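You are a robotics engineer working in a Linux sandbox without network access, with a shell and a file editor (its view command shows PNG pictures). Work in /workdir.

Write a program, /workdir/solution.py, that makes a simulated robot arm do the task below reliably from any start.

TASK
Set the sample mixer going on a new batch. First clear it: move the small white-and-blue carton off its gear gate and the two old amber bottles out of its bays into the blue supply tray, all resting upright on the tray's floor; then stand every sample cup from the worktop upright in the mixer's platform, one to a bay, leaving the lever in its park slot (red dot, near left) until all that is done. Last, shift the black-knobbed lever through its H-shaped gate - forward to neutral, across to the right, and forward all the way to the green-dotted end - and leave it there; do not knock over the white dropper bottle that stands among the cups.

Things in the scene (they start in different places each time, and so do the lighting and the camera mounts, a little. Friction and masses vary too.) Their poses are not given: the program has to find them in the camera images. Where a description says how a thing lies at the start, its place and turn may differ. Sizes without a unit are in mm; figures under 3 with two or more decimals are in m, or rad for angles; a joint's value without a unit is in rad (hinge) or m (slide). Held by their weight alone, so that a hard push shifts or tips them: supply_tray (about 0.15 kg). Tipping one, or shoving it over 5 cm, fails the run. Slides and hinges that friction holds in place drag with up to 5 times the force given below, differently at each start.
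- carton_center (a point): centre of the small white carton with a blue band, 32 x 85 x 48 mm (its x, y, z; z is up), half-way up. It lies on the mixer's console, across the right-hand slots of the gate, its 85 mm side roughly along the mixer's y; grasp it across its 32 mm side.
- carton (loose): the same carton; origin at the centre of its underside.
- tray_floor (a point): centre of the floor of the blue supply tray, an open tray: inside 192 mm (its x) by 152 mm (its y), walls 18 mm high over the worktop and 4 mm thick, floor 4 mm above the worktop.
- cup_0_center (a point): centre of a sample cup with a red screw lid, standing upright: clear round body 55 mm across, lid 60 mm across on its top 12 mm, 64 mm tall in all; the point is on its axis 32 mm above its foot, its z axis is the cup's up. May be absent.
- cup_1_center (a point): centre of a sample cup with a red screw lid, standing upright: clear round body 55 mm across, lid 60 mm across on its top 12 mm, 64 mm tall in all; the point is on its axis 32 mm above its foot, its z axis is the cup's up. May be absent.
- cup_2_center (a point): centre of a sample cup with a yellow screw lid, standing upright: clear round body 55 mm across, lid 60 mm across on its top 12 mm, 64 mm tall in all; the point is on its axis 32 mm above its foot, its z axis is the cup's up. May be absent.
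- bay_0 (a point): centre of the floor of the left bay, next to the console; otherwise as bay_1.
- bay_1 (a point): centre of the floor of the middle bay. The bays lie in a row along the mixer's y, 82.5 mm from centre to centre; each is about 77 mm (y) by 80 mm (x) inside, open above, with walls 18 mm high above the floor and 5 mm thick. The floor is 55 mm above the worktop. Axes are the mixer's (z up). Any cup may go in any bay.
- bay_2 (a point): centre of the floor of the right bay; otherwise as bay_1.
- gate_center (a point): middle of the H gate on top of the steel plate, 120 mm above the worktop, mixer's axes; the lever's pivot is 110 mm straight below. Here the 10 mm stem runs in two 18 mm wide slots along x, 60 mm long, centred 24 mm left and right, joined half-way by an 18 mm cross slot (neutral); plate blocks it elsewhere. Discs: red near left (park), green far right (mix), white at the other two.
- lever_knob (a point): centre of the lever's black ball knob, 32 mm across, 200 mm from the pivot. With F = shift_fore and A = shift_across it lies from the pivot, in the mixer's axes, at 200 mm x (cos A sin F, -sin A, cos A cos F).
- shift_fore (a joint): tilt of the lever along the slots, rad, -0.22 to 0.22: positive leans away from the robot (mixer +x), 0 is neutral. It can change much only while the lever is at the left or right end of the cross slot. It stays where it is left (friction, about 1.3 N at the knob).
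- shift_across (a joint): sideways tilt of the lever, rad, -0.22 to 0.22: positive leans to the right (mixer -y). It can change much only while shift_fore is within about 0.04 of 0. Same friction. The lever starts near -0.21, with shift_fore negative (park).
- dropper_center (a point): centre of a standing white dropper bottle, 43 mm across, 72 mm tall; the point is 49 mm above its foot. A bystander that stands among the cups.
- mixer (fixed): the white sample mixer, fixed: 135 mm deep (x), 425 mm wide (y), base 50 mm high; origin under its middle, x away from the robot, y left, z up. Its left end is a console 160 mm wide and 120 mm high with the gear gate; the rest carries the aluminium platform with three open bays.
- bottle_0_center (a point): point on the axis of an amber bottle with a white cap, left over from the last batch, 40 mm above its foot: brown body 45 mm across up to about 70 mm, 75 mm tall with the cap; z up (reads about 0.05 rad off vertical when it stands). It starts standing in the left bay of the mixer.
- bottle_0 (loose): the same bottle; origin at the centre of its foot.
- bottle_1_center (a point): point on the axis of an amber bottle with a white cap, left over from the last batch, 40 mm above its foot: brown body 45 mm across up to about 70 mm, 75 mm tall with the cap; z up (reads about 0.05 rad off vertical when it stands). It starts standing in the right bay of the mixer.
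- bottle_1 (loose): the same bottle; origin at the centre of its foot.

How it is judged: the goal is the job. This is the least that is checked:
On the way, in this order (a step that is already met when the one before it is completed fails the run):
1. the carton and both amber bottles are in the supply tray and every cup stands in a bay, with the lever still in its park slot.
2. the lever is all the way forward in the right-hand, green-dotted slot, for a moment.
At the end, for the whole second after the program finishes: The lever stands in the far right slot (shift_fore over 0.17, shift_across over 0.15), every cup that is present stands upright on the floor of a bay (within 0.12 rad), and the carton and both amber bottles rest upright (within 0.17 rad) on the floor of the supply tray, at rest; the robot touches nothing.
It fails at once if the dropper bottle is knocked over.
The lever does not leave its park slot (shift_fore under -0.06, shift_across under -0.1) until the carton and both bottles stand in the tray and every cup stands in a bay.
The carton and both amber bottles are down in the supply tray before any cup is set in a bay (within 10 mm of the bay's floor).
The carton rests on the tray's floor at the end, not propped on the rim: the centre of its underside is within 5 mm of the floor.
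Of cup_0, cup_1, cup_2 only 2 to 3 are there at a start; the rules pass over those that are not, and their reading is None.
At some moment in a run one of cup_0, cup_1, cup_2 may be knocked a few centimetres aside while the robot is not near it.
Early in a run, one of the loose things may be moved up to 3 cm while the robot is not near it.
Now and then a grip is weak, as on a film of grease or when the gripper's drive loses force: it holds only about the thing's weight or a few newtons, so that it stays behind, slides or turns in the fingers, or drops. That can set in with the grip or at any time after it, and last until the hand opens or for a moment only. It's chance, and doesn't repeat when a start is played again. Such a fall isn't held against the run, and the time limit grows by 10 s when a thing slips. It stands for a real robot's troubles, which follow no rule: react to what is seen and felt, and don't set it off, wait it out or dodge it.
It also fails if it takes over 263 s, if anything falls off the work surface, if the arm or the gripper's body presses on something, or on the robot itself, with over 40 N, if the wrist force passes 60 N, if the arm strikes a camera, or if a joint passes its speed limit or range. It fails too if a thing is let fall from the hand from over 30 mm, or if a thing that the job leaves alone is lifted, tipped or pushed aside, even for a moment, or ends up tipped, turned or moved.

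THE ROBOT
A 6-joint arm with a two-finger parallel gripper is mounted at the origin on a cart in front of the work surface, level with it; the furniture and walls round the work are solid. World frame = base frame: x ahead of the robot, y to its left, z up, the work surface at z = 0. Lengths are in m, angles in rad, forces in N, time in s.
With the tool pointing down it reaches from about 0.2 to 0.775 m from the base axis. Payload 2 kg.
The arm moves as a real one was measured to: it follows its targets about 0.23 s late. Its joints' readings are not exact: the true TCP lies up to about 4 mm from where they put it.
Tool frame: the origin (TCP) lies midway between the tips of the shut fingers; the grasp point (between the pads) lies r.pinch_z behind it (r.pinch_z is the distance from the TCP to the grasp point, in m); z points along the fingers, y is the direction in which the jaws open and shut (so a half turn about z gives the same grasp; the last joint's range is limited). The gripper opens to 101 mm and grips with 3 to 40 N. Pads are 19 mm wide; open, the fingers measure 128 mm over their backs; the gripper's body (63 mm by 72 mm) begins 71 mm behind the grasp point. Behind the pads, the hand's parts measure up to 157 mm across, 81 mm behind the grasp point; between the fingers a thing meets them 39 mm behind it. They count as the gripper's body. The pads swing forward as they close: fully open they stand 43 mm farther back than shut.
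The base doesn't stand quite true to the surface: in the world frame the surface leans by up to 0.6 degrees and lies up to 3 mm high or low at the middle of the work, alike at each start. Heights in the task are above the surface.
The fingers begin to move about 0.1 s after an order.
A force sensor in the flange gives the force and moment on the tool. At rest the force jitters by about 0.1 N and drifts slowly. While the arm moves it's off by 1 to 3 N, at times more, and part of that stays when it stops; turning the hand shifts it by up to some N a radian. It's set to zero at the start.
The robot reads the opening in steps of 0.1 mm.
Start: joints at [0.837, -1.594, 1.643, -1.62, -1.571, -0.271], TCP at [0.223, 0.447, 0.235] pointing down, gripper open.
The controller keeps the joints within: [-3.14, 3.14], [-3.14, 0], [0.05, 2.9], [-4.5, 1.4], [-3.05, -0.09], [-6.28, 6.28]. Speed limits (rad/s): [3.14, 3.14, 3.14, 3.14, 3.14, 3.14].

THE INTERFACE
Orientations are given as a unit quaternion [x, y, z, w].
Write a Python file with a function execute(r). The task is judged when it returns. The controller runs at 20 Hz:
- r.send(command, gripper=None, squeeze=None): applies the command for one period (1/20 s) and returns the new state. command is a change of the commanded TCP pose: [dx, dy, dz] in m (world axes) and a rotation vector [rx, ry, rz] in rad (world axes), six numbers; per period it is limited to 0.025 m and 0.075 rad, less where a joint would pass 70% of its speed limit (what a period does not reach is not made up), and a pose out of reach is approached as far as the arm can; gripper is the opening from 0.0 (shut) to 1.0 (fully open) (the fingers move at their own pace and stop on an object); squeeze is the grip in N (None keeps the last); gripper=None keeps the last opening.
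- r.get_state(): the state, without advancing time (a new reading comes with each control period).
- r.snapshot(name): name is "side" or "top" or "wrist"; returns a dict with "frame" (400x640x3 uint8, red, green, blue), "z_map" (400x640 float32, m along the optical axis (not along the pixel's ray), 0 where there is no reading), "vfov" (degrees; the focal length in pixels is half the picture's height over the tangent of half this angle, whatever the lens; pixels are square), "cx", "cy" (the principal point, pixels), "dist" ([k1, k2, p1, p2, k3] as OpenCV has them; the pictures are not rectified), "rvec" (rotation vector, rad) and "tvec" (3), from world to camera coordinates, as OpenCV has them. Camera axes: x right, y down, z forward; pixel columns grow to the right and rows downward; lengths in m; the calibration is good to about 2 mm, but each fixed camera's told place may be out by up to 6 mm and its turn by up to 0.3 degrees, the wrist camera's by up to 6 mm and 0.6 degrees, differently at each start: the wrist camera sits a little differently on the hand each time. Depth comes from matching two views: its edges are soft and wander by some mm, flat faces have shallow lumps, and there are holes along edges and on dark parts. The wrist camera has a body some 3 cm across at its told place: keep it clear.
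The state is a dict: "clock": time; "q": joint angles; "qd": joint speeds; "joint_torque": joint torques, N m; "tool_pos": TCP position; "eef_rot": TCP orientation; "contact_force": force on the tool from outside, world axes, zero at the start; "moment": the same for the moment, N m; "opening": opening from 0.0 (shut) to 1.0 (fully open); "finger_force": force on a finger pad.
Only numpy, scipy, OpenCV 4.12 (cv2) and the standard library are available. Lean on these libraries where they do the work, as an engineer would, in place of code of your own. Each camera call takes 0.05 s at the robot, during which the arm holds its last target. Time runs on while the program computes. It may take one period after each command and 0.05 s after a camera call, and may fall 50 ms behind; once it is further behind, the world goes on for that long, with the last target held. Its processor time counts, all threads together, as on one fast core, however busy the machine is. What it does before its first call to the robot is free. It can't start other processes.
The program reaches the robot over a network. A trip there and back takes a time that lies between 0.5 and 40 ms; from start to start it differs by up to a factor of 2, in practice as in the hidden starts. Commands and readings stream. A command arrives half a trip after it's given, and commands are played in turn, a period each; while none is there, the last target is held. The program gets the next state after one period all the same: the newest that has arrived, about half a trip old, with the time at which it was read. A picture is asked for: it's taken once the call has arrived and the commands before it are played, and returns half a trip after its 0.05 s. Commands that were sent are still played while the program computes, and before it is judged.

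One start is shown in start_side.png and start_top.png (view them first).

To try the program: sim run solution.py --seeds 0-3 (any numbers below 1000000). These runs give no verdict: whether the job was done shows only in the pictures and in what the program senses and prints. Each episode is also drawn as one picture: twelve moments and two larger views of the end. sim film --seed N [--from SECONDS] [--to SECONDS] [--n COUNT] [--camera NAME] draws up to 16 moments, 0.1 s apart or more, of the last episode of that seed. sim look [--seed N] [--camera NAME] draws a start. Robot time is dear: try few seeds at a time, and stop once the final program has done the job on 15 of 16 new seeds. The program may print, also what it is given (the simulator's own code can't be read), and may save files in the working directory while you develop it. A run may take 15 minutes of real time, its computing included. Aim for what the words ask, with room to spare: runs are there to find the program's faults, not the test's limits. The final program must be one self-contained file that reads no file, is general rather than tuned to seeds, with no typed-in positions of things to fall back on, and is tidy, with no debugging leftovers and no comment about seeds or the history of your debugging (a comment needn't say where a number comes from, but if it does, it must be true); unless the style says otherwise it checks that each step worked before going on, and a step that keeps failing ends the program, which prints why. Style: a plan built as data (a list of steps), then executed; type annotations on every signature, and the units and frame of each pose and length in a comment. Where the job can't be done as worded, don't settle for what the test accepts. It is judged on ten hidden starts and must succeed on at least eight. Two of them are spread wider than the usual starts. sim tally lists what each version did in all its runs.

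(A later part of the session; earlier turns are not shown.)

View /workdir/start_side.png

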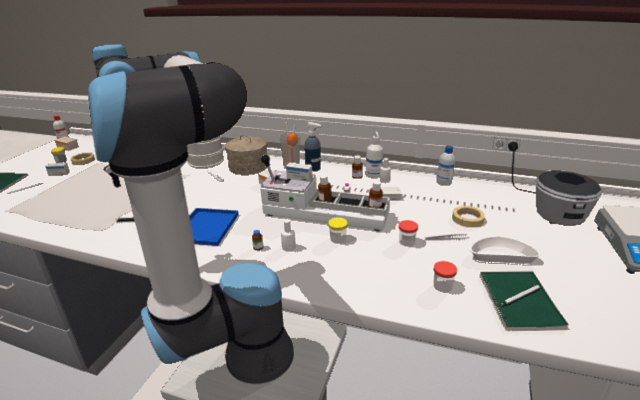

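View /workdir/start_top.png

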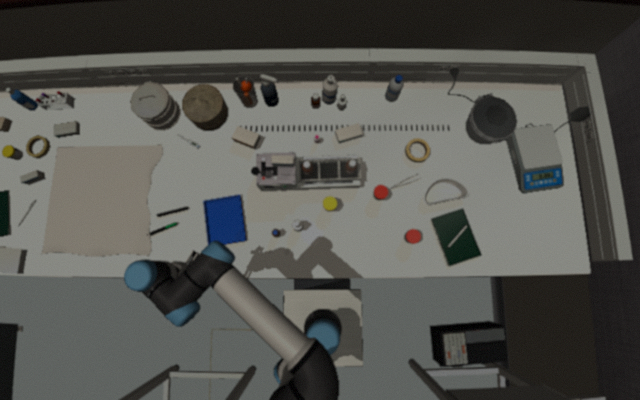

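```bash
cd /workdir; cat > solution.py <<'E'
"""Clear the sample mixer, load the sample cups and shift its lever to 'mix'.

Units are m, rad, N and s throughout. Frames:
  bench  the world's x and y, with z measured up from the worktop; used unless another is named
  tool   origin at the TCP, z along the fingers, y along the jaws, the wrist camera on the +x side
  mixer  origin under the mixer's middle, x away from the robot, y to the left
  tray   origin under the tray's middle, x along its long side
  thing  origin at the centre of a loose thing's foot, z to its top
A hand pose is [x, y, z, yaw, pitch]: the TCP in the bench frame, a turn about the vertical (at 0
the jaws open along x and the camera is on the left) and a tilt about the jaws' axis (0 is straight
down, positive raises the camera).
"""
from __future__ import annotations

from dataclasses import dataclass, field
from typing import Any, Callable, Optional, Sequence

import cv2
import numpy as np
from scipy import ndimage, sparse
from scipy.optimize import least_squares
from scipy.sparse.csgraph import dijkstra
from scipy.spatial.transform import Rotation
from scipy.special import expit

Array = np.ndarray
State = dict[str, Any]

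# Robot
PERIOD = 0.05          # s
MAX_OPENING = 0.101    # m
FINGER_LINK = 0.055    # m, the link on which a pad swings
FINGER_THICK = 0.0135  # m, pad face to finger back
TRAVEL_Z = 0.25        # m, bench: TCP height at which the empty hand clears the lever
SURVEY_Z = 0.34        # m, bench: TCP height for overviews
REACH = (0.24, 0.77)   # m from the base axis, tool down
SQUEEZE = 25.0         # N
BUMP = 12.0            # N, change of wrist force that stops a move
TOUCH = 4.0            # N, upward force that means a held thing has landed

# Mixer (m, mixer frame)
MIXER_HALF = (0.0675, 0.2125)
BASE_Z, BAY_Z, BAY_WALL_Z, CONSOLE_Z = 0.050, 0.055, 0.073, 0.120
CONSOLE_Y, CONSOLE_HALF_Y = 0.1325, 0.080
BAY_Y = (0.0, -0.0825, -0.165)
BAY_WALL_X, BAY_WALL_Y = 0.0425, (0.044, -0.0405, -0.1245, -0.209)
PIVOT = np.array([0.0, 0.158, 0.010])
LEVER_LENGTH, KNOB_RADIUS = 0.200, 0.016

# Tray (m, tray frame)
TRAY_HALF = np.array([0.096, 0.076])  # inside
TRAY_Z, TRAY_RIM_Z = 0.004, 0.018

# Height map (m, bench frame)
MAP_LOW, MAP_HIGH, CELL = np.array([0.10, -0.75]), np.array([0.95, 0.75]), 0.004


class StepFailed(Exception):
    """One try at a step did not work; the message says why."""


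# ---------------------------------------------------------------------------------------- geometry

def turn(yaw: float) -> Rotation:
    return Rotation.from_euler("z", yaw)


def hand_rotation(pose: Array) -> Rotation:
    """Tool-to-bench rotation of a hand pose."""
    return Rotation.from_euler("ZXY", [pose[3] + np.pi / 2, np.pi, -pose[4]])


def nearest_angle(angle: float, to: float, period: float) -> float:
    """The angle, give or take whole periods, that lies nearest to `to` (all rad)."""
    return to + (angle - to + period / 2) % period - period / 2


def pad_setback(width: float) -> float:
    """How far (m) the fingertips stand behind the TCP at an opening of `width` (m)."""
    shut = 0.058
    return FINGER_LINK * (np.sqrt(1 - shut ** 2) - np.sqrt(1 - (shut + width / 2 / FINGER_LINK) ** 2))


def box_distance(excess: Array) -> Array:
    """Signed distance (m) to a box, from how far points lie beyond its faces along each axis."""
    return np.linalg.norm(np.maximum(excess, 0), axis=-1) + np.minimum(excess.max(axis=-1), 0)


def hand_distance(points: Array, width: float, grip: float) -> Array:
    """Distance (m) of tool-frame points from the space that the hand sweeps as it advances along
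    its z, open to `width` (m), and then closes to `grip` (m)."""
    x, y, z = points.T
    tip, side = -pad_setback(grip), width / 2
    parts = [
        (abs(x) - 0.010, abs(y) - side - FINGER_THICK, z - tip),                    # fingers
        (abs(x) - 0.016, abs(y) - side - 0.022, z + pad_setback(width) + 0.030),    # knuckles
        (abs(x) - 0.016, abs(y) - side - 0.035, z + pad_setback(width) + 0.045),    # links
        (abs(x) - 0.038, abs(y) - 0.038, z + 0.086),                                # body
        (abs(x - 0.065) - 0.050, abs(y + 0.010) - 0.032, z + 0.150),                # camera
        (abs(x) - 0.060, abs(y) - 0.060, z + 0.215),                                # wrist
    ]
    return np.min([box_distance(np.stack(part, axis=-1)) for part in parts], axis=0)


@dataclass(frozen=True)
class Frame:
    """A frame placed in another: where its origin lies (m) and how it is turned."""
    origin: Array
    rotation: Rotation

    @staticmethod
    def flat(x: float, y: float, yaw: float, z: float = 0.0) -> Frame:
        return Frame(np.array([x, y, z]), turn(yaw))

    @staticmethod
    def of_hand(pose: Array) -> Frame:
        return Frame(np.array(pose[:3]), hand_rotation(pose))

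    @property
    def yaw(self) -> float:
        x_axis = self.rotation.apply([1.0, 0.0, 0.0])
        return float(np.arctan2(x_axis[1], x_axis[0]))

    @property
    def up(self) -> Array:
        return self.rotation.apply([0.0, 0.0, 1.0])

    def outward(self, points: Sequence[float] | Array) -> Array:
        """Points (m) of this frame in the frame it is placed in."""
        return np.asarray(points) @ self.rotation.as_matrix().T + self.origin

    def inward(self, points: Array) -> Array:
        """Points (m) of the surrounding frame in this one."""
        return (points - self.origin) @ self.rotation.as_matrix()

    def times(self, inner: Frame) -> Frame:
        return Frame(self.outward(inner.origin), self.rotation * inner.rotation)

    def inverse(self) -> Frame:
        return Frame(self.inward(np.zeros(3)), self.rotation.inv())


@dataclass(frozen=True)
class Kind:
    """Shape and handling of one sort of loose thing (m, thing frame)."""
    name: str
    height: float
    width: float                    # between the jaws
    length: float                   # across the jaws
    top: tuple[float, float]        # size of the top face, the shorter side first
    tip_z: float                    # height of the fingertips when gripping it upright
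    cylinders: tuple[tuple[float, float, float], ...] = ()  # (radius, from z, to z); none: a box

    @property
    def radius(self) -> float:
        return self.width / 2 if self.cylinders else float(np.hypot(self.width, self.length)) / 2

    def distance(self, points: Array) -> Array:
        """Signed distance (m) of thing-frame points from its surface."""
        if not self.cylinders:
            half = np.array([self.width, self.length, self.height]) / 2
            return box_distance(abs(points - [0, 0, half[2]]) - half)
        rho, z = np.hypot(points[:, 0], points[:, 1]), points[:, 2]
        return np.min([box_distance(np.stack([rho - radius, np.maximum(low - z, z - high)], axis=-1))
                       for radius, low, high in self.cylinders], axis=0)


CARTON = Kind("carton", 0.048, 0.032, 0.085, (0.032, 0.085), 0.014)
# The depth camera shows the bottles' shoulders at 62 mm and their caps' tops at 92 mm.
BOTTLE = Kind("bottle", 0.092, 0.045, 0.045, (0.027, 0.027), 0.040,
              ((0.0225, 0.0, 0.062), (0.0135, 0.0, 0.092)))
CUP = Kind("cup", 0.064, 0.060, 0.060, (0.060, 0.060), 0.034,
           ((0.0275, 0.0, 0.064), (0.030, 0.052, 0.064)))


@dataclass
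class Thing:
    """A loose thing and where it was last seen (bench frame)."""
    name: str
    kind: Kind
    frame: Frame


# -------------------------------------------------------------------------------------- perception

@dataclass
class View:
    """One picture as a point cloud; every array has the picture's rows and columns."""
    points: Array   # m, bench frame
    hsv: Array
    valid: Array    # has a depth reading
    solid: Array    # ... and is neither on a blurred depth edge nor on the hand
    hand: Frame     # the tool in the bench frame when it was taken

    def colour(self, name: str) -> Array:
        hue, sat, val = np.moveaxis(self.hsv, -1, 0)
        if name == "lid":
            red = ((hue < 7) | (hue > 172)) & (sat > 95)
            yellow = (hue > 20) & (hue < 38) & (sat > 105)
            return (red | yellow) & (val > 45)
        if name == "amber":
            return (hue > 3) & (hue < 20) & (sat > 85) & (val > 20)
        if name == "blue":
            return (hue > 100) & (hue < 122) & (sat > 110) & (val > 25)
        return (sat < 80) & (val > 55)


def camera_points(shot: dict[str, Any], cache: dict[tuple, Array]) -> Array:
    """Every pixel's point (m) in the camera's frame."""
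    rows, cols = shot["z_map"].shape
    lens = (shot["vfov"], shot["cx"], shot["cy"])
    if lens not in cache:
        focal = rows / 2 / np.tan(np.radians(shot["vfov"]) / 2)
        matrix = np.array([[focal, 0, shot["cx"]], [0, focal, shot["cy"]], [0, 0, 1]])
        pixels = np.dstack(np.meshgrid(np.arange(cols), np.arange(rows))).astype(float)
        rays = cv2.undistortPoints(pixels.reshape(-1, 1, 2), matrix, np.asarray(shot["dist"]))
        cache[lens] = np.dstack([rays.reshape(rows, cols, 2), np.ones((rows, cols))])
    return cache[lens] * shot["z_map"][..., None]


def smooth_depth(depth: Array) -> Array:
    """Mask of the pixels whose depth is neither missing nor on a steep edge."""
    slope = np.hypot(cv2.Sobel(depth, -1, 1, 0), cv2.Sobel(depth, -1, 0, 1)) / 8
    return (depth > 0) & (slope < 0.008 * depth)


def fit_worktop(view: View) -> Array:
    """(a, b, c) of the plane z = a x + b y + c (m) on which the view shows the worktop."""
    points = view.points[::3, ::3][view.solid[::3, ::3]]
    points = points[(abs(points[:, 2]) < 0.025) & (points[:, 0] > 0.3) & (points[:, 0] < 0.85)]
    if len(points) < 500:
        raise StepFailed("the worktop is not in sight")
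    design = np.c_[points[:, :2], np.ones(len(points))]
    near = abs(points[:, 2] - np.median(points[:, 2])) < 0.008
    for _ in range(5):
        plane = np.linalg.lstsq(design[near], points[near, 2], rcond=None)[0]
        error = points[:, 2] - design @ plane
        near = abs(error) < 2.5 * error[near].std()
    return plane


def blobs(mask: Array, least: int) -> list[Array]:
    """Masks of the connected patches of at least `least` pixels, the largest first."""
    closed = cv2.morphologyEx(mask.astype(np.uint8), cv2.MORPH_CLOSE, np.ones((3, 3), np.uint8))
    count, labels, stats, _ = cv2.connectedComponentsWithStats(closed)
    area = stats[:, cv2.CC_STAT_AREA]
    return [(labels == i) & mask for i in sorted(range(1, count), key=lambda i: -area[i]) if area[i] >= least]


def bounding_rectangle(xy: Array) -> tuple[Array, Array, float]:
    """Centre (m), sides (m, shorter first) and heading of the shorter side (rad) round points."""
    centre, sides, degrees = cv2.minAreaRect((xy * 1000).astype(np.float32))
    heading = np.radians(degrees) + (np.pi / 2 if sides[0] > sides[1] else 0.0)
    return np.array(centre) / 1000, np.sort(sides) / 1000, heading


def mixer_height(xy: Array, blur: float) -> Array:
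    """Height (m) of the bare mixer over mixer-frame points, its edges softened by `blur` (m)."""
    def block(centre_y: float, half_x: float, half_y: float) -> Array:
        return expit((half_x - abs(xy[:, 0])) / blur) * expit((half_y - abs(xy[:, 1] - centre_y)) / blur)

    platform = block(BAY_Y[1], BAY_WALL_X + 0.004, BAY_WALL_Y[0] - BAY_Y[1] + 0.004)
    to_wall = np.minimum(abs(abs(xy[:, 0]) - BAY_WALL_X), abs(xy[:, 1, None] - np.array(BAY_WALL_Y)).min(axis=1))
    walls = expit((0.0035 - to_wall) / blur)
    return (BASE_Z * block(0.0, *MIXER_HALF)
            + (CONSOLE_Z - BASE_Z) * block(CONSOLE_Y, MIXER_HALF[0], CONSOLE_HALF_Y)
            + platform * (BAY_Z - BASE_Z + (BAY_WALL_Z - BAY_Z) * walls))


def fit_mixer(points: Array, guess: Frame, blurs: Sequence[float]) -> tuple[Frame, float]:
    """The mixer's frame that best explains bench points, and the share of them that it explains."""
    def misfit(pose: Array, sample: Array, blur: float) -> Array:
        return mixer_height(Frame.flat(*pose).inward(sample)[:, :2], blur) - sample[:, 2]

    pose = np.array([*guess.origin[:2], guess.yaw])
    for blur in blurs:
        local = Frame.flat(*pose).inward(points)
        sample = points[(abs(local[:, :2]) < np.add(MIXER_HALF, 0.015 + 3 * blur)).all(axis=1)
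                        & (points[:, 2] < CONSOLE_Z + 0.015)]
        if len(sample) < 300:
            return guess, 0.0
        sample = sample[::len(sample) // 6000 + 1]
        pose = least_squares(misfit, pose, args=(sample, blur), loss="soft_l1", f_scale=0.004,
                             x_scale=[1, 1, 5], max_nfev=15).x
    return Frame.flat(*pose), float(np.mean(abs(misfit(pose, sample, blurs[-1])) < 0.012))


def spot_mixer(view: View) -> Frame:
    """Rough frame of the mixer from the overhead view: each patch of console height is tried."""
    x, y, z = np.moveaxis(view.points, -1, 0)
    area = view.valid & (np.hypot(x, y) < 0.9) & (x > 0.3) & (z < 0.25)
    fits = []
    for patch in blobs(area & (z > CONSOLE_Z - 0.02) & (z < 0.18), 400):
        console = np.median(view.points[patch], axis=0)
        for yaw in (-0.3, 0.0, 0.3):
            origin = console - turn(yaw).apply([0, CONSOLE_Y, 0])
            fits.append(fit_mixer(view.points[area], Frame.flat(*origin[:2], yaw), (0.02, 0.006)))
    frame, share = max(fits, key=lambda fit: fit[1], default=(None, 0.0))
    if share < 0.4:
        raise StepFailed("the overhead camera does not show the mixer")
    return frame


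def tray_patch(view: View) -> Array:
    """Bench points (m) of the largest low blue patch within reach."""
    x, y, z = np.moveaxis(view.points, -1, 0)
    patches = blobs(view.colour("blue") & view.valid & (abs(z) < 0.03) & (np.hypot(x, y) < 0.9), 300)
    if not patches:
        raise StepFailed("the tray is not in sight")
    return view.points[patches[0]]


def find_tray(view: View) -> Frame:
    """The tray's frame from a wrist view that shows all of it."""
    points = tray_patch(view)
    centre, sides, heading = bounding_rectangle(points[points[:, 2] > TRAY_Z + 0.002, :2])
    if abs(sides - 2 * (TRAY_HALF[::-1] + 0.004)).max() > 0.015:
        raise StepFailed(f"the blue patch measures {sides.round(3)} m, unlike the tray")
    return Frame.flat(*centre, nearest_angle(heading + np.pi / 2, 0.0, np.pi))


def find_upright(view: View, kind: Kind) -> list[Frame]:
    """Frames of the upright things of a kind, known by the height, size and colour of their tops."""
    z = view.points[..., 2]
    tinted = view.valid & view.colour("lid" if kind is CUP else "white")
    amber = view.points[view.valid & view.colour("amber")]
    found = []
    for floor in (TRAY_Z / 2, BAY_Z, CONSOLE_Z):
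        for patch in blobs(tinted & (abs(z - floor - kind.height) < 0.009), 80):
            top_z = np.median(view.points[patch & view.solid, 2]) if (patch & view.solid).any() else np.inf
            face = view.points[patch & (abs(z - top_z) < 0.003)]
            if len(face) < 60:
                continue
            centre, sides, heading = bounding_rectangle(face[:, :2])
            if abs(sides - kind.top).max() > 0.010:
                continue
            if kind is BOTTLE and np.sum(np.linalg.norm(amber[:, :2] - centre, axis=1) < 0.03) < 40:
                continue
            found.append(Frame.flat(*centre, nearest_angle(heading, 0.0, np.pi), top_z - kind.height))
    return found


def spot_cups(view: View) -> list[Array]:
    """Rough places (m, bench) of the cups' lids in the overhead view."""
    places = []
    for patch in blobs(view.colour("lid") & view.valid, 90):
        lid = np.median(view.points[patch], axis=0)
        sides = bounding_rectangle(view.points[patch, :2])[1]
        if np.hypot(*lid[:2]) < 0.85 and 0.035 < lid[2] < 0.135 and 0.04 < sides[0] < 0.075:
            places.append(lid)
    return places


def fit_shape(points: Array, kind: Kind, guess: Frame) -> tuple[Frame, float]:
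    """The frame near `guess` that lays a kind's surface on the points (m), and the share it fits."""
    centre = np.array([0, 0, kind.height / 2])

    def moved(step: Array) -> Frame:
        rotation = Rotation.from_rotvec(step[3:]) * guess.rotation
        return Frame(guess.outward(centre) + step[:3] - rotation.apply(centre), rotation)

    def misfit(step: Array) -> Array:
        return np.r_[kind.distance(moved(step).inward(sample)), step[:3] * 0.3, step[3:] * 0.01]

    sample = points[::len(points) // 400 + 1]
    step = np.zeros(6)
    for scale in (0.006, 0.0015):
        step = least_squares(misfit, step, loss="cauchy", f_scale=scale, x_scale=[1, 1, 1, 30, 30, 30],
                             max_nfev=12).x
    return moved(step), float(np.mean(abs(kind.distance(moved(step).inward(sample))) < 0.003))


def knob_position(fore: float, across: float) -> Array:
    """The knob's centre (m, mixer frame) for the lever's two angles (rad)."""
    return PIVOT + LEVER_LENGTH * np.array(
        [np.cos(across) * np.sin(fore), -np.sin(across), np.cos(across) * np.cos(fore)])


def find_lever(view: View, mixer: Frame) -> Array:
    """The lever's angles (fore, across; rad), from a ball fitted to the knob's points."""
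    local = mixer.inward(view.points[view.solid])
    local = local[(abs(local[:, :2] - PIVOT[:2]) < 0.075).all(axis=1) & (abs(local[:, 2] - 0.215) < 0.02)]
    if len(local) < 40:
        raise StepFailed("the lever's knob is not in sight")
    centre = least_squares(lambda c: np.linalg.norm(local - c, axis=1) - KNOB_RADIUS,
                           np.median(local, axis=0) - [0, 0, 0.012], loss="soft_l1", f_scale=0.001).x
    x, y, z = centre - PIVOT
    return np.array([np.arctan2(x, z), -np.arcsin(y / LEVER_LENGTH)])


class HeightMap:
    """The height (m, bench) last seen over each cell of the work area."""

    def __init__(self) -> None:
        self.z = np.zeros(np.ceil((MAP_HIGH - MAP_LOW) / CELL).astype(int), np.float32)
        self.xy = MAP_LOW + CELL * (np.moveaxis(np.indices(self.z.shape), 0, -1) + 0.5)

    def cells(self, xy: Array) -> tuple[Array, Array]:
        index = np.clip(((xy - MAP_LOW) // CELL).astype(int), 0, np.array(self.z.shape) - 1)
        return index[..., 0], index[..., 1]

    def add(self, view: View) -> None:
        points = view.points[view.solid]
        points = points[((points[:, :2] > MAP_LOW) & (points[:, :2] < MAP_HIGH)).all(axis=1)
                        & (points[:, 2] > -0.02) & (points[:, 2] < 0.30)]
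        seen = np.full(self.z.shape, -1.0)
        np.maximum.at(seen, self.cells(points[:, :2]), points[:, 2])
        self.z[seen > -1] = seen[seen > -1]

    def points(self) -> Array:
        return np.dstack([self.xy, self.z]).reshape(-1, 3)

    def around(self, xy: Array, radius: float) -> Array:
        """Bench points (m) of whatever rises from the worktop within `radius` (m) of a place."""
        near = (self.z > 0.008) & (np.linalg.norm(self.xy - xy, axis=-1) < radius)
        return np.c_[self.xy[near], self.z[near]]

    def highest(self, radius: float) -> Array:
        """For each cell the greatest height (m) within `radius` (m)."""
        size = 2 * int(np.ceil(radius / CELL)) + 1
        return cv2.dilate(self.z, cv2.getStructuringElement(cv2.MORPH_ELLIPSE, (size, size)))


# ------------------------------------------------------------------------------------------- robot

class Robot:
    """Smooth, force-guarded motion and calibrated pictures, all in the bench frame."""

    def __init__(self, r: Any) -> None:
        self.r = r
        self.state: State = r.get_state()
        self.target = Frame(self.state["tool_pos"], Rotation.from_quat(self.state["eef_rot"]))  # world
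        self.pose = np.r_[self.target.origin, self.target.yaw - np.pi / 2, 0.0]  # commanded hand pose
        self.worktop = np.zeros(3)                            # world: z = a x + b y + c
        self.mount = Frame(np.zeros(3), Rotation.identity())  # tool frame: told camera -> true camera
        self.rays: dict[tuple, Array] = {}

    @property
    def width(self) -> float:
        return self.state["opening"] * MAX_OPENING

    @property
    def hand(self) -> Frame:
        """The tool in the bench frame, as the joints report it."""
        return Frame(self.to_bench(self.state["tool_pos"]), Rotation.from_quat(self.state["eef_rot"]))

    def to_bench(self, world: Array) -> Array:
        bench = np.array(world)
        bench[..., 2] -= bench[..., :2] @ self.worktop[:2] + self.worktop[2]
        return bench

    def command(self, pose: Array, **gripper: float) -> None:
        """Command a hand pose for one period."""
        goal = Frame(pose[:3] + [0, 0, pose[:2] @ self.worktop[:2] + self.worktop[2]], hand_rotation(pose))
        change = np.r_[goal.origin - self.target.origin, (goal.rotation * self.target.rotation.inv()).as_rotvec()]
        self.state = self.r.send(change, **gripper)
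        self.target, self.pose = goal, np.array(pose)

    def wait(self, seconds: float) -> None:
        for _ in range(round(seconds / PERIOD)):
            self.command(self.pose)

    def settle(self) -> None:
        """Wait until the arm has caught up with its target."""
        for _ in range(16):
            self.command(self.pose)
            turned = (self.hand.rotation * self.target.rotation.inv()).magnitude()
            if np.linalg.norm(self.hand.origin - self.pose[:3]) < 0.0004 and turned < 0.002:
                return
        if np.linalg.norm(self.hand.origin - self.pose[:3]) > 0.004 or turned > 0.02:
            # Part of the motion was cut short by the controller, which does not make it up.
            self.target = Frame(self.state["tool_pos"], self.hand.rotation)
            self.pose = np.r_[self.hand.origin, nearest_angle(self.hand.yaw - np.pi / 2, self.pose[3], 2 * np.pi),
                              self.pose[4]]
            raise StepFailed("the arm did not reach its target")

    def follow(self, poses: Sequence[Array], speed: float, stop: Optional[Callable[[], bool]] = None,
               ramp: float = 0.4) -> bool:
        """Run through hand poses at `speed` (m/s), easing over `ramp` (s). If `stop` fires, go back
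        to where the arm then was and return False."""
        corners = np.array([self.pose, *poses])
        legs = np.diff(corners, axis=0)
        seconds = np.maximum(np.linalg.norm(legs[:, :3], axis=1) / speed, np.linalg.norm(legs[:, 3:], axis=1) / 1.25)
        times = np.r_[0, np.cumsum(seconds + 1e-6)]
        window = max(round(ramp / PERIOD), 1)
        ticks = np.arange(-window, times[-1] / PERIOD + window + 1) * PERIOD
        path = np.stack([np.convolve(np.interp(ticks, times, column), np.ones(window) / window, "valid")
                         for column in corners.T], axis=1)
        path = np.r_[path[1:], np.tile(corners[-1], (4, 1))]
        for i, pose in enumerate(path):
            self.command(pose)
            if stop is not None and stop():
                recent = path[max(i - 8, 0):i + 1]
                back = recent[np.argmin(np.linalg.norm(recent[:, :3] - self.hand.origin, axis=1))]
                for part in np.linspace(self.pose, back, 2 if speed < 0.06 else 7)[1:]:
                    self.command(part)
                self.wait(0.3)
                return False
        self.settle()
        return True

    def force_change(self, limit: float) -> Callable[[], bool]:
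        """A test for the wrist force having changed by over `limit` (N) since now."""
        start = self.state["contact_force"]
        return lambda: bool(np.linalg.norm(self.state["contact_force"] - start) > limit)

    def move(self, pose: Array, speed: float) -> None:
        """Move straight to a hand pose at `speed` (m/s), giving up on a bump."""
        if not self.follow([pose], speed, self.force_change(BUMP)):
            raise StepFailed("the hand bumped into something")

    def travel(self, pose: Array) -> None:
        """Take the empty hand up, across and down to a hand pose."""
        height = max(TRAVEL_Z, min(self.pose[2], pose[2]))
        rise, fall = np.array(self.pose), np.array(pose)
        rise[2], fall[2] = max(rise[2], height), max(fall[2], height)
        # Crossing on an arc about the base keeps the hand away from the robot itself.
        across = np.linspace(rise, fall, 8)
        radius = np.linalg.norm(across[:, :2], axis=1, keepdims=True)
        across[:, :2] *= np.maximum(radius, min(0.33, radius[0, 0], radius[-1, 0])) / radius
        if not self.follow([*across, pose], 0.30, self.force_change(2 * BUMP)):
            raise StepFailed("the hand bumped into something on its way")

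    def order_jaws(self, width: float, squeeze: float = SQUEEZE) -> None:
        """Start the jaws towards an opening (m) with a grip (N)."""
        self.command(self.pose, gripper=min(width / MAX_OPENING, 1.0), squeeze=squeeze)

    def set_jaws(self, width: float, squeeze: float = SQUEEZE) -> None:
        """As order_jaws, and wait until they have stopped."""
        self.order_jaws(width, squeeze)
        widths = []
        while len(widths) < 6 or (np.ptp(widths[-3:]) > 0.0003 and len(widths) < 40):
            self.command(self.pose)
            widths.append(self.width)

    def shoot(self, camera: str = "wrist") -> tuple[dict[str, Any], State]:
        return self.r.snapshot(camera), self.state

    def develop(self, shot: dict[str, Any], state: State, wrist: bool = True) -> View:
        """Turn a picture into a view, with the calibration as it now stands."""
        tool = Frame(state["tool_pos"], Rotation.from_quat(state["eef_rot"]))
        camera = Frame(np.asarray(shot["tvec"]), Rotation.from_rotvec(shot["rvec"])).inverse()
        points = camera_points(shot, self.rays)
        valid, solid = shot["z_map"] > 0, smooth_depth(shot["z_map"])
        if wrist:
            in_tool = self.mount.times(tool.inverse().times(camera))
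            camera = tool.times(in_tool)
            close = valid & (shot["z_map"] < 0.215)
            x, y, z = in_tool.outward(points[close]).T
            width = state["opening"] * MAX_OPENING
            tip = -pad_setback(width)
            own = np.zeros(valid.shape, np.uint8)
            own[close] = ((abs(x) < 0.02) & (abs(abs(y) - width / 2 - 0.010) < 0.010) & (z < tip)
                          | (abs(x) < 0.06) & (z < np.where(abs(y) > width / 2, tip - 0.03, -0.075)))
            solid &= cv2.dilate(own, np.ones((11, 11), np.uint8)) == 0
        hsv = cv2.cvtColor(shot["frame"], cv2.COLOR_RGB2HSV)
        return View(self.to_bench(camera.outward(points)), hsv, valid, solid,
                    Frame(self.to_bench(tool.origin), tool.rotation))

    def view(self, camera: str = "wrist") -> View:
        return self.develop(*self.shoot(camera), wrist=camera == "wrist")


# --------------------------------------------------------------------------------------------- job

class Job:
    """What is known of the scene, and the actions that the plan's steps call."""

    def __init__(self, r: Any) -> None:
        self.robot = Robot(r)
        self.map = HeightMap()
        self.mixer = self.tray = Frame.flat(0.0, 0.0, 0.0)
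        self.things: list[Thing] = []
        self.lever = np.zeros(2)  # rad: fore, across

    # Looking

    def look(self) -> View:
        """Take a wrist view and enter it in the height map."""
        view = self.robot.view()
        self.map.add(view)
        return view

    def look_at(self, place: Array, yaw: float, z: float = TRAVEL_Z, offset: float = 0.05) -> View:
        """Look down on a bench place (m), the TCP at height `z` and `offset` (m) to its side."""
        xy = place[:2] - turn(yaw).apply([0, offset, 0])[:2]
        radius = np.linalg.norm(xy)
        xy *= np.clip(radius, REACH[0], REACH[1] - 0.8 * (z - TRAVEL_Z)) / radius
        self.robot.travel(np.r_[xy, z, yaw, 0.0])
        return self.look()

    def look_at_tray(self) -> View:
        view = self.look_at(self.tray.origin, self.tray.yaw, TRAVEL_Z + 0.02, 0.02)
        self.tray = find_tray(view)
        return view

    def look_at_bays(self) -> View:
        view = self.look_at(self.mixer.outward([0, BAY_Y[1], 0]), self.mixer.yaw, 0.29, 0.01)
        self.refit_mixer(view)
        return view

    def refit_mixer(self, view: View) -> None:
        mixer, share = fit_mixer(view.points[view.solid], self.mixer, (0.003, 0.0012))
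        if share < 0.6 or np.linalg.norm(mixer.origin - self.mixer.origin) > 0.012:
            raise StepFailed("the mixer does not look as it did")
        self.mixer = mixer

    def calibrate(self) -> None:
        """Find the mixer and the worktop, and correct the wrist camera's mount: what is wrong in
        the mount changes sign when the hand makes a half turn, while the scene stays put."""
        robot = self.robot
        rough = spot_mixer(robot.view("top"))
        xy = rough.origin[:2] * min(1.0, 0.66 / np.linalg.norm(rough.origin))
        shots = []
        for yaw in (-np.pi, -np.pi / 2, 0.0):
            robot.travel(np.r_[xy, SURVEY_Z, yaw, 0.0])
            shots.append(robot.shoot())
        opposite = (shots[2], shots[0])

        views = [robot.develop(*shot) for shot in opposite]
        to_tool = views[0].hand.rotation.inv()
        lean = (fit_worktop(views[0]) - fit_worktop(views[1])) / 2
        tilt = Rotation.from_rotvec(to_tool.apply([-lean[1], lean[0], 0.0]))
        robot.mount = Frame(np.zeros(3), tilt).times(robot.mount)
        robot.worktop = robot.worktop + np.mean([fit_worktop(robot.develop(*shot)) for shot in opposite], axis=0)

        views = [robot.develop(*shot) for shot in opposite]
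        fits = [fit_mixer(view.points[view.solid], rough, (0.008, 0.003, 0.0012)) for view in views]
        shift = (fits[1][0].origin - fits[0][0].origin) / 2
        if min(share for _, share in fits) < 0.6 or np.linalg.norm(shift) > 0.018:
            raise StepFailed("the two wrist views of the mixer disagree")
        robot.mount = Frame(robot.mount.origin + to_tool.apply(shift), robot.mount.rotation)
        self.mixer = Frame.flat(*(fits[0][0].origin + shift)[:2], (fits[0][0].yaw + fits[1][0].yaw) / 2)
        self.overviews = [robot.develop(*shot) for shot in shots]
        for view in self.overviews:
            self.map.add(view)

    def survey(self) -> None:
        """Find the tray, the lever, the carton, the bottles and the cups."""
        robot = self.robot
        overhead = robot.view("top")
        self.calibrate()
        things = []
        for kind, count in ((CARTON, 1), (BOTTLE, 2)):
            frames: list[Frame] = []
            for frame in (frame for view in self.overviews for frame in find_upright(view, kind)):
                on_mixer = (abs(self.mixer.inward(frame.origin)[:2]) < MIXER_HALF).all() and frame.origin[2] > 0.04
                if on_mixer and all(np.linalg.norm(frame.origin - other.origin) > 0.04 for other in frames):
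                    frames.append(frame)
            if len(frames) != count:
                raise StepFailed(f"found {len(frames)} of {count} {kind.name}(s) on the mixer")
            frames.sort(key=lambda frame: -frame.origin[1])
            things += [Thing(f"{kind.name} {i + 1}", kind, frame) for i, frame in enumerate(frames)]
        lids = sorted(spot_cups(overhead), key=lambda lid: -lid[1])
        if not 2 <= len(lids) <= 3:
            raise StepFailed(f"found {len(lids)} cups")
        self.things = things + [Thing(f"cup {i + 1}", CUP, Frame.flat(*lid[:2], 0.0)) for i, lid in enumerate(lids)]
        self.tray = Frame.flat(*np.median(tray_patch(robot.view("top")), axis=0)[:2], 0.0)
        self.look_at_tray()

    def recognise(self, thing: Thing, view: View, within: float) -> bool:
        """Update a thing from a view, if it stands `within` (m) of where it was."""
        others = [other for other in self.things if other.kind is thing.kind and other is not thing]

        def gap(frame: Frame, to: Thing) -> float:
            return float(np.linalg.norm(frame.origin[:2] - to.frame.origin[:2]))

        frames = [frame for frame in find_upright(view, thing.kind)
                  if gap(frame, thing) < within and all(gap(frame, other) > 0.02 for other in others)]
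        if frames:
            thing.frame = min(frames, key=lambda frame: gap(frame, thing))
        return bool(frames)

    def locate(self, thing: Thing) -> None:
        """Look at a thing afresh."""
        self.robot.order_jaws(MAX_OPENING)
        if not self.recognise(thing, self.look_at(thing.frame.origin, self.mixer.yaw), 0.15):
            raise StepFailed(f"{thing.name} is not standing where it was")

    # Where things are

    def in_tray(self, thing: Thing) -> bool:
        local = self.tray.inward(thing.frame.origin)
        return bool((abs(local[:2]) < TRAY_HALF - 0.012).all() and local[2] < TRAY_Z + 0.005
                    and thing.frame.up[2] > 0.99)

    def bay_of(self, thing: Thing) -> Optional[int]:
        local = self.mixer.inward(thing.frame.origin)
        for bay, y in enumerate(BAY_Y):
            if (abs(local - [0, y, BAY_Z]) < [0.022, 0.022, 0.006]).all() and thing.frame.up[2] > 0.99:
                return bay
        return None

    def is_home(self, thing: Thing) -> bool:
        return self.bay_of(thing) is not None if thing.kind is CUP else self.in_tray(thing)

    def ground(self, points: Array) -> Array:
        """Height (m) of the mixer or the worktop under bench points."""
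        return mixer_height(self.mixer.inward(points)[:, :2], 0.0005)

    # Planning

    def obstacles(self, thing: Thing, place: Array) -> Array:
        """Bench points (m) of everything near a place but the thing itself."""
        points = self.map.around(place[:2], 0.25)
        return points[thing.kind.distance(thing.frame.inward(points)) > 0.006]

    def plan_grasp(self, thing: Thing) -> tuple[Array, float]:
        """The hand pose and opening (m) with the most room round an upright thing."""
        kind, foot = thing.kind, thing.frame.origin
        points = self.obstacles(thing, foot)
        z = foot[2] + kind.tip_z - pad_setback(kind.width)
        if kind.cylinders:
            yaws = self.mixer.yaw + np.radians(np.arange(-180, 181, 15))
        else:
            yaws = thing.frame.yaw + np.array([-np.pi, 0.0, np.pi])
        options = []
        for yaw in yaws:
            pose = np.r_[foot[:2], z, yaw, 0.0]
            local = Frame.of_hand(pose).inward(points[points[:, 2] > z - 0.02])
            for margin in (0.020, 0.010):
                room = hand_distance(local, kind.width + margin, kind.width).min(initial=1.0)
                score = min(room, 0.015) + 0.4 * margin - 0.002 * abs(yaw - self.mixer.yaw)
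                options.append((score, room, pose, kind.width + margin))
        _, room, pose, width = max(options, key=lambda option: option[0])
        if room < 0.001:
            raise StepFailed(f"there is no room for the fingers round {thing.name}")
        return pose, width

    def choose_home(self, thing: Thing) -> Frame:
        """Where a thing is to stand (bench), turned as the hand is to be."""
        others = [other for other in self.things if other is not thing]
        if thing.kind is CUP:
            free = set(range(len(BAY_Y))) - {self.bay_of(other) for other in others}
            waiting = sum(other.kind is CUP and not self.is_home(other) for other in others)
            # With a bay to spare, the cramped one next to the console stays empty.
            bay = sorted(free)[-1 - waiting]
            return self.mixer.times(Frame.flat(0.0, BAY_Y[bay], 0.0, BAY_Z))
        spots = [(0.052, 0.0)] if thing.kind is CARTON else [(-0.035, 0.040), (-0.035, -0.030)]
        homes = [self.tray.times(Frame.flat(*spot, 0.0, TRAY_Z)) for spot in spots]
        return max(homes, key=lambda home: min(0.06, *(np.linalg.norm(home.origin - other.frame.origin)
                                                       for other in others)))

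    def plan_route(self, kind: Kind, start: Array, goal: Array) -> Array:
        """Hand poses from `start` to `goal` that keep a held thing low, and wide of whatever it
        could upset by falling."""
        grid = self.map
        hang = kind.tip_z - pad_setback(kind.width)  # TCP above the thing's foot
        needed = np.max([grid.highest(kind.radius + 0.012) + hang + 0.016,
                         grid.highest(kind.width / 2 + 0.028) + 0.008,
                         grid.highest(kind.width / 2 + 0.048) - 0.020,
                         grid.highest(0.130) - 0.135], axis=0)
        standing = grid.z > np.where(self.near_mixer(grid.points(), 0.01).reshape(grid.z.shape), 0.18, 0.025)
        risk = np.exp(-(ndimage.distance_transform_edt(~standing) * CELL / 0.075) ** 2)
        radius = np.linalg.norm(grid.xy, axis=-1)
        astray = (radius > REACH[1]) | (grid.xy[..., 0] < min(0.34, start[0], goal[0]))
        cost = (1 + 6 * risk + 8 * needed + 50 * astray)[::3, ::3]

        index = np.arange(cost.size).reshape(cost.shape)[2:-2, 2:-2].ravel()
        hops = np.array([(0, 1), (1, 0), (1, 1), (1, -1), (1, 2), (2, 1), (1, -2), (2, -1)])
        tails, heads = np.tile(index, len(hops)), ((hops @ [cost.shape[1], 1])[:, None] + index).ravel()
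        weights = np.repeat(np.linalg.norm(hops, axis=1), len(index)) * (cost.flat[tails] + cost.flat[heads])
        first, node = (np.ravel_multi_index([i // 3 for i in grid.cells(end[:2])], cost.shape) for end in (start, goal))
        _, before = dijkstra(sparse.csr_matrix((weights, (tails, heads)), (cost.size, cost.size)),
                             directed=False, indices=first, return_predecessors=True)
        track = [goal[:2]]
        while (node := before[node]) >= 0 and node != first:
            track.append(grid.xy[::3, ::3].reshape(-1, 2)[node])
        track = np.array([start[:2], *track[::-1]])

        run = np.r_[0, np.cumsum(np.linalg.norm(np.diff(track, axis=0), axis=1) + 1e-6)]
        along = np.linspace(0, run[-1], int(run[-1] / 0.005) + 2)
        route = np.linspace(start, goal, len(along))
        detour = np.stack([np.interp(along, run, column) for column in track.T], axis=1) - route[:, :2]
        detour = ndimage.gaussian_filter1d(detour, 4, axis=0, mode="nearest")
        route[:, :2] += detour - np.linspace(detour[0], detour[-1], len(along))
        floor = needed[grid.cells(route[:, :2])]
        route[:, 2] = (floor - 0.7 * np.maximum(abs(along - along[:, None]) - 0.01, 0)).max(axis=1)
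        return route

    def near_mixer(self, points: Array, margin: float) -> Array:
        return (abs(self.mixer.inward(points)[..., :2]) < np.add(MIXER_HALF, margin)).all(axis=-1)

    # Handling

    def held_frame(self, kind: Kind, expected: Frame) -> Optional[Frame]:
        """Where a held thing is in the tool frame, or None if the hand is empty."""
        if self.robot.width < kind.width - 0.022:
            return None
        view = self.robot.view()
        local = view.hand.inward(view.points[view.solid & (view.hsv[..., 2] > 30)])
        local = local[(abs(local[:, 1]) < self.robot.width / 2) & (kind.distance(expected.inward(local)) < 0.03)
                      & (local[:, 2] < 0.008)]
        if len(local) < 100:
            return None
        frame, share = fit_shape(local, kind, expected)
        print("   held", len(local), round(share, 2), (frame.origin - expected.origin).round(4), frame.up.round(3), round(self.robot.width, 4))  # DEV
        return frame if share > 0.5 else None

    def pick(self, thing: Thing) -> Frame:
        """Grip an upright thing and lift it a little; returns where it is in the tool frame."""
        robot, kind = self.robot, thing.kind
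        for _ in range(3):
            grasp, width = self.plan_grasp(thing)
            seen = thing.frame.origin
            robot.travel(np.r_[grasp[:2], seen[2] + kind.height + 0.02, grasp[3:]]
                         if np.linalg.norm(grasp[:2] - robot.pose[:2]) > 0.1 else
                         np.r_[grasp[:2], TRAVEL_Z, grasp[3:]])
            robot.order_jaws(width)
            robot.move(np.r_[grasp[:2], seen[2] + kind.height + 0.02, grasp[3:]], 0.25)
            if not self.recognise(thing, self.look(), 0.08):
                raise StepFailed(f"{thing.name} is not under the hand")
            print("   hover", (thing.frame.origin - seen).round(4), thing.frame.origin.round(4), grasp.round(3), width)  # DEV
            if np.linalg.norm(thing.frame.origin - seen) < 0.006:
                break
        else:
            raise StepFailed(f"{thing.name} does not keep still")
        grasp[:2] = thing.frame.origin[:2]
        robot.move(grasp, 0.08)
        robot.set_jaws(0.0)
        if abs(robot.width - kind.width) > 0.008:
            raise StepFailed(f"the jaws closed to {robot.width:.3f} m on {thing.name}")
        held = Frame.of_hand(grasp).inverse().times(thing.frame)
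        held = Frame(held.origin * [1, 0, 1], held.rotation)
        robot.move(grasp + [0, 0, 0.012, 0, 0], 0.06)
        lifted = self.held_frame(kind, held)
        if lifted is None or lifted.origin[2] > held.origin[2] + 0.005:
            robot.follow([grasp], 0.04, robot.force_change(TOUCH))
            raise StepFailed(f"{thing.name} stayed behind")
        own = kind.distance(thing.frame.inward(self.map.points())) < 0.008
        self.map.z.flat[own] = thing.frame.origin[2]
        return held

    def transfer(self, thing: Thing) -> None:
        """Bring a thing to where it belongs, and see that it stands there."""
        robot, kind = self.robot, thing.kind
        self.locate(thing)
        if self.is_home(thing):
            return
        home = self.choose_home(thing)
        held = self.pick(thing)
        yaw = home.yaw if kind is not CARTON else nearest_angle(home.yaw, robot.pose[3], np.pi)
        goal = np.r_[home.origin[:2], home.origin[2] + held.origin[2], yaw, 0.0]
        route = self.plan_route(kind, robot.pose, goal)
        gripped, bumped = robot.width, robot.force_change(BUMP + 4)
        if not robot.follow(route, 0.18, lambda: robot.width < gripped - 0.008 or bumped()):
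            thing.frame = robot.hand.times(held)
            raise StepFailed(f"{thing.name} was lost on the way")
        now = self.held_frame(kind, held)
        thing.frame = home
        if now is None:
            raise StepFailed(f"{thing.name} is no longer in the hand")
        robot.follow([goal + [0, 0, 0.008 + max(now.origin[2] - held.origin[2], 0), 0, 0]], 0.06, robot.force_change(8.0))
        touched = not robot.follow([goal - [0, 0, 0.005, 0, 0]], 0.012, robot.force_change(TOUCH), ramp=0.1)
        print("   touch", touched, round(robot.hand.origin[2] - goal[2], 4), robot.state["clock"])  # DEV
        robot.set_jaws(robot.width + 0.014)
        robot.move(np.r_[robot.pose[:2], home.origin[2] + kind.height + 0.04, robot.pose[3:]], 0.15)
        robot.order_jaws(MAX_OPENING)
        view = self.look_at(home.origin, home.yaw)
        if not (self.recognise(thing, view, 0.05) and self.is_home(thing)):
            raise StepFailed(f"{thing.name} does not stand where it was put")
        print("   placed", home.inward(thing.frame.origin).round(4))  # DEV

    def free_hand(self) -> None:
        """After a failed try: let go and rise."""
        robot = self.robot
        robot.set_jaws(min(robot.width + 0.014, MAX_OPENING))
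        robot.follow([np.r_[robot.pose[:2], max(robot.pose[2], TRAVEL_Z), robot.pose[3:]]], 0.15)

    # The lever

    def read_lever(self, yaw: float) -> Array:
        self.robot.order_jaws(0.06)
        knob = self.mixer.outward(knob_position(*self.lever))
        self.lever = find_lever(self.look_at(knob, yaw, 0.275, 0.03), self.mixer)
        print("   lever", self.lever.round(3), self.robot.state["clock"])  # DEV
        return self.lever

    def measure_console(self) -> None:
        view = self.look_at(self.mixer.outward([0, 0.10, 0]), self.mixer.yaw, 0.30, 0.03)
        self.refit_mixer(view)
        self.lever = find_lever(view, self.mixer)

    def shift(self, axis: int, goal: tuple[float, float], tolerance: float) -> None:
        """Move the lever along one axis (0 fore, 1 across) to `goal` (fore, across; rad), the jaws
        turned so that a pad pushes the knob, and see that it got within `tolerance` (rad)."""
        robot = self.robot
        yaw = self.mixer.yaw - axis * np.pi / 2

        def hand_at(angles: Array) -> Array:
            knob = self.mixer.outward(knob_position(*angles))
            return np.r_[knob[:2], knob[2] - robot.r.pinch_z - pad_setback(2 * KNOB_RADIUS), yaw, 0.0]

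        start = self.read_lever(yaw)
        robot.move(np.r_[hand_at(start)[:2], robot.pose[2:]], 0.1)
        robot.move(hand_at(start), 0.1)
        robot.set_jaws(0.0, 15.0)
        if abs(robot.width - 2 * KNOB_RADIUS) > 0.006:
            raise StepFailed(f"the jaws closed to {robot.width:.3f} m on the knob")
        done = robot.follow([hand_at(angles) for angles in np.linspace(start, goal, 10)], 0.03, robot.force_change(14.0), 0.2)
        print("   shift", done, robot.state["contact_force"].round(1))  # DEV
        robot.set_jaws(0.06)
        robot.move(np.r_[robot.pose[:2], 0.275, robot.pose[3:]], 0.15)
        self.lever = np.array(goal)
        if abs(self.read_lever(yaw)[axis] - goal[axis]) > tolerance:
            raise StepFailed(f"the lever stands at {self.lever.round(2)} rad")


# -------------------------------------------------------------------------------------------- plan

@dataclass(frozen=True)
class Step:
    """An action of the job, which raises StepFailed unless it has seen that it worked."""
    title: str
    action: Callable[..., Any]
    arguments: tuple = ()
    tries: int = 4


def build_plan(job: Job) -> list[Step]:
    old = [thing for thing in job.things if thing.kind is not CUP]
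    cups = [thing for thing in job.things if thing.kind is CUP]
    return [
        *(Step(f"move {thing.name} to the tray", job.transfer, (thing,)) for thing in old),
        Step("measure the bays", job.look_at_bays),
        *(Step(f"stand {cup.name} in a bay", job.transfer, (cup,)) for cup in cups),
        Step("measure the console", job.measure_console),
        Step("shift forward to neutral", job.shift, (0, (0.0, -0.21), 0.025)),
        Step("shift across to the right", job.shift, (1, (0.0, 0.215), 0.025)),
        Step("shift forward to the green dot", job.shift, (0, (0.225, 0.21), 0.03)),
    ]


def run(job: Job, plan: Sequence[Step]) -> bool:
    """Do the steps in turn; False as soon as one has used up its tries."""
    for step in plan:
        for attempt in range(1, step.tries + 1):
            try:
                if attempt > 1:
                    job.free_hand()
                step.action(*step.arguments)
                print(f"{job.robot.state['clock']:5.1f} s  done: {step.title}")
                break
            except StepFailed as reason:
                print(f"{job.robot.state['clock']:5.1f} s  try {attempt} to {step.title} failed: {reason}")
        else:
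            print(f"Stopping: could not {step.title}.")
            return False
    return True


def execute(r: Any) -> None:
    job = Job(r)
    if run(job, [Step("survey the scene", job.survey, tries=3)]) and run(job, build_plan(job)):
        print("The mixer is loaded and in gear.")
E
cat > mkdev.py <<'E'
import sys
src=open('solution.py').read()
extra=open(sys.argv[1]).read() if len(sys.argv)>1 else ''
open('dev.py','w').write(src+'''
_execute=execute
class _Rec:
    def __init__(s,r): s.r=r; s.pinch_z=r.pinch_z; s.log=[]; s.shots=[]
    def get_state(s): return s.r.get_state()
    def send(s,c,**k):
        st=s.r.send(c,**k); s.log.append((np.array(c),k,st)); return st
    def snapshot(s,n):
        d=s.r.snapshot(n); s.shots.append((n,d,s.log[-1][2] if s.log else s.r.get_state())); return d
def execute(r):
    import pickle,traceback,os,time
    rec=_Rec(r); tag='%06d'%(int(abs(r.snapshot("top")["tvec"][0])*1e9)%1000000); print('TAG',tag)
    global _job
    try: _execute(rec)
    except Exception: print(traceback.format_exc()[-1500:])
    finally: pickle.dump((rec.shots,rec.log),open('data/run_%s.pkl'%tag,'wb'))
'''+extra)
E
cat > t0.py <<'E'
import solution as S, pickle, glob, numpy as np, time
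class Fake:
    def __init__(s,st): s.st=st
    def get_state(s): return s.st
for fn in sorted(glob.glob('data/ex1*')):
    sh,log=pickle.load(open(fn,'rb'))
    rb=S.Robot(Fake(sh[0]['s'])); print(rb.pose, (S.hand_rotation(rb.pose)*rb.target.rotation.inv()).magnitude(), S.hand_rotation(np.array([0,0,0,0,.5])).apply([.09,0,-.17]))
    t=time.time(); v=rb.develop(sh[0],sh[0]['s'],False); m=S.spot_mixer(v); print(m.origin,m.yaw,time.time()-t, S.spot_cups(v), np.median(S.tray_patch(v),0))
    for k in (3,4,5,6,7,8,9,10):
        t=time.time(); v=rb.develop(sh[k],sh[k]['s']); t1=time.time()-t
        f,sc=S.fit_mixer(v.points[v.solid],m,(.008,.003,.0012)); t2=time.time()-t
        print(k,f.origin.round(4),round(f.yaw,4),round(sc,2),round(t1,3),round(t2,3),[(K.name,[x.origin.round(3).tolist() for x in S.find_upright(v,K)]) for K in (S.CARTON,S.BOTTLE,S.CUP)],round(time.time()-t,2))
        for fun in (lambda:S.find_lever(v,f),lambda:(S.find_tray(v).origin,S.find_tray(v).yaw)):
            try: print('    ',fun())
            except Exception as e: pass
E
python3 t0.py
```

```text
[ 0.22321514  0.44740177  0.23499387 -0.46278833  0.        ] 5.194696474670466e-06 [-1.35308431e-18  1.60484772e-01  1.06040737e-01]
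[0.56900589 0.02091111 0.        ] -0.06987997069432796 0.2838878631591797 [array([ 0.38480484, -0.23315771,  0.06342987]), array([ 0.43989705, -0.38477237,  0.06573169]), array([0.42072196, 0.07530525, 0.06912018])] [0.46781224 0.37224903 0.00674613]
3 [0.5673 0.0183 0.    ] -0.0707 0.81 0.057 0.207 [('carton', []), ('bottle', []), ('cup', [[0.422, 0.075, -0.0]])] 0.23
     (array([0.47279227, 0.36688922, 0.        ]), -0.13171861593477455)
4 [0.5701 0.016  0.    ] -0.067 0.95 0.01 0.151 [('carton', [[0.594, 0.121, 0.118]]), ('bottle', [[0.968, 0.018, -0.001], [0.565, 0.025, 0.053]]), ('cup', [[0.422, 0.074, -0.002]])] 0.18
     [-0.18592833 -0.2054361 ]
5 [0.5702 0.017  0.    ] -0.0653 0.92 0.009 0.131 [('carton', []), ('bottle', [[0.566, 0.022, 0.054], [0.556, -0.148, 0.055]]), ('cup', [[0.386, -0.237, 0.0]])] 0.17
6 [0.5709 0.0121 0.    ] -0.073 0.85 0.011 0.167 [('carton', [[0.503, -0.148, 0.003]]), ('bottle', [[0.555, -0.151, 0.056]]), ('cup', [[0.387, -0.241, 0.002], [0.443, -0.393, 0.003]])] 0.19
7 [0.5695 0.0143 0.    ] -0.0626 0.84 0.009 0.168 [('carton', [[0.52, 0.093, 0.06]]), ('bottle', [[0.565, 0.022, 0.055]]), ('cup', [[0.423, 0.07, 0.001], [0.389, -0.234, 0.002]])] 0.2
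8 [0.5603 0.0163 0.    ] -0.0714 0.95 0.01 0.155 [('carton', [[0.561, 0.05, 0.007], [0.585, 0.121, 0.118]]), ('bottle', [[0.547, -0.146, 0.056], [0.558, 0.024, 0.054]]), ('cup', [[0.379, -0.239, 0.003], [0.416, 0.071, -0.0]])] 0.19
     [-0.1874999  -0.21013751]
     (array([0.4632749 , 0.36392169, 0.        ]), -0.13005706973067355)
9 [0.5614 0.0259 0.    ] -0.0717 0.97 0.009 0.129 [('carton', [[0.596, 0.034, 0.007], [1.042, 0.45, 0.056], [0.586, 0.128, 0.118]]), ('bottle', [[0.558, 0.032, 0.054]]), ('cup', [[0.416, 0.08, 0.0]])] 0.17
     [-0.18585959 -0.20902965]
10 [0.5698 0.0173 0.    ] -0.0524 0.59 0.011 0.124 [('carton', []), ('bottle', []), ('cup', [])] 0.14
     (array([0.47254971, 0.36586774, 0.        ]), -0.13150529673145872)
[ 0.22321514  0.44740177  0.23499387 -0.46280033  0.        ] 5.1946964746704665e-06 [-1.35308431e-18  1.60484772e-01  1.06040737e-01]
[0.66720321 0.07396999 0.        ] 0.07126426464911932 0.23927974700927734 [array([ 0.43535608, -0.38115833,  0.06314622]), array([ 0.48504427, -0.13772887,  0.06481608])] [0.45742188 0.46913815 0.00480258]
3 [0.6726 0.0658 0.    ] 0.0886 0.75 0.034 0.191 [('carton', [[0.667, 0.173, 0.118]]), ('bottle', []), ('cup', [])] 0.22
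     [-0.2064542 -0.2085086]
4 [0.6717 0.0612 0.    ] 0.0732 0.93 0.01 0.155 [('carton', [[0.668, 0.166, 0.118]]), ('bottle', [[0.962, 0.022, -0.004], [0.672, 0.064, 0.053]]), ('cup', [[0.489, -0.149, 0.001]])] 0.2
     [-0.2162751  -0.23065036]
5 [0.6729 0.0359 0.    ] 0.0753 0.85 0.008 0.184 [('carton', [[0.654, -0.112, 0.007]]), ('bottle', [[0.686, -0.108, 0.054]]), ('cup', [[0.49, -0.151, 0.001]])] 0.21
6 [0.6753 0.0605 0.    ] 0.0429 0.75 0.009 0.155 [('carton', []), ('bottle', []), ('cup', [[0.489, -0.153, 0.001], [0.44, -0.398, 0.003]])] 0.18
7 [0.6707 0.0627 0.    ] 0.0671 0.73 0.009 0.146 [('carton', [[0.638, 0.116, 0.058]]), ('bottle', [[0.685, -0.109, 0.055]]), ('cup', [[0.488, -0.151, 0.002]])] 0.18
8 [0.6693 0.0699 0.    ] 0.0696 0.93 0.01 0.161 [('carton', [[0.668, 0.171, 0.118]]), ('bottle', [[0.671, 0.069, 0.053]]), ('cup', [[0.489, -0.144, 0.001]])] 0.19
     [-0.21122668 -0.20756443]
     (array([0.46224368, 0.46746683, 0.        ]), -0.08519931696159677)
9 [0.6771 0.0706 0.    ] 0.074 0.93 0.009 0.152 [('carton', [[0.673, 0.172, 0.119]]), ('bottle', [[0.677, 0.068, 0.054]]), ('cup', [])] 0.19
10 [0.6691 0.0657 0.    ] 0.0682 0.66 0.009 0.123 [('carton', []), ('bottle', []), ('cup', [])] 0.15
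     [-0.20563813 -0.20125041]
```

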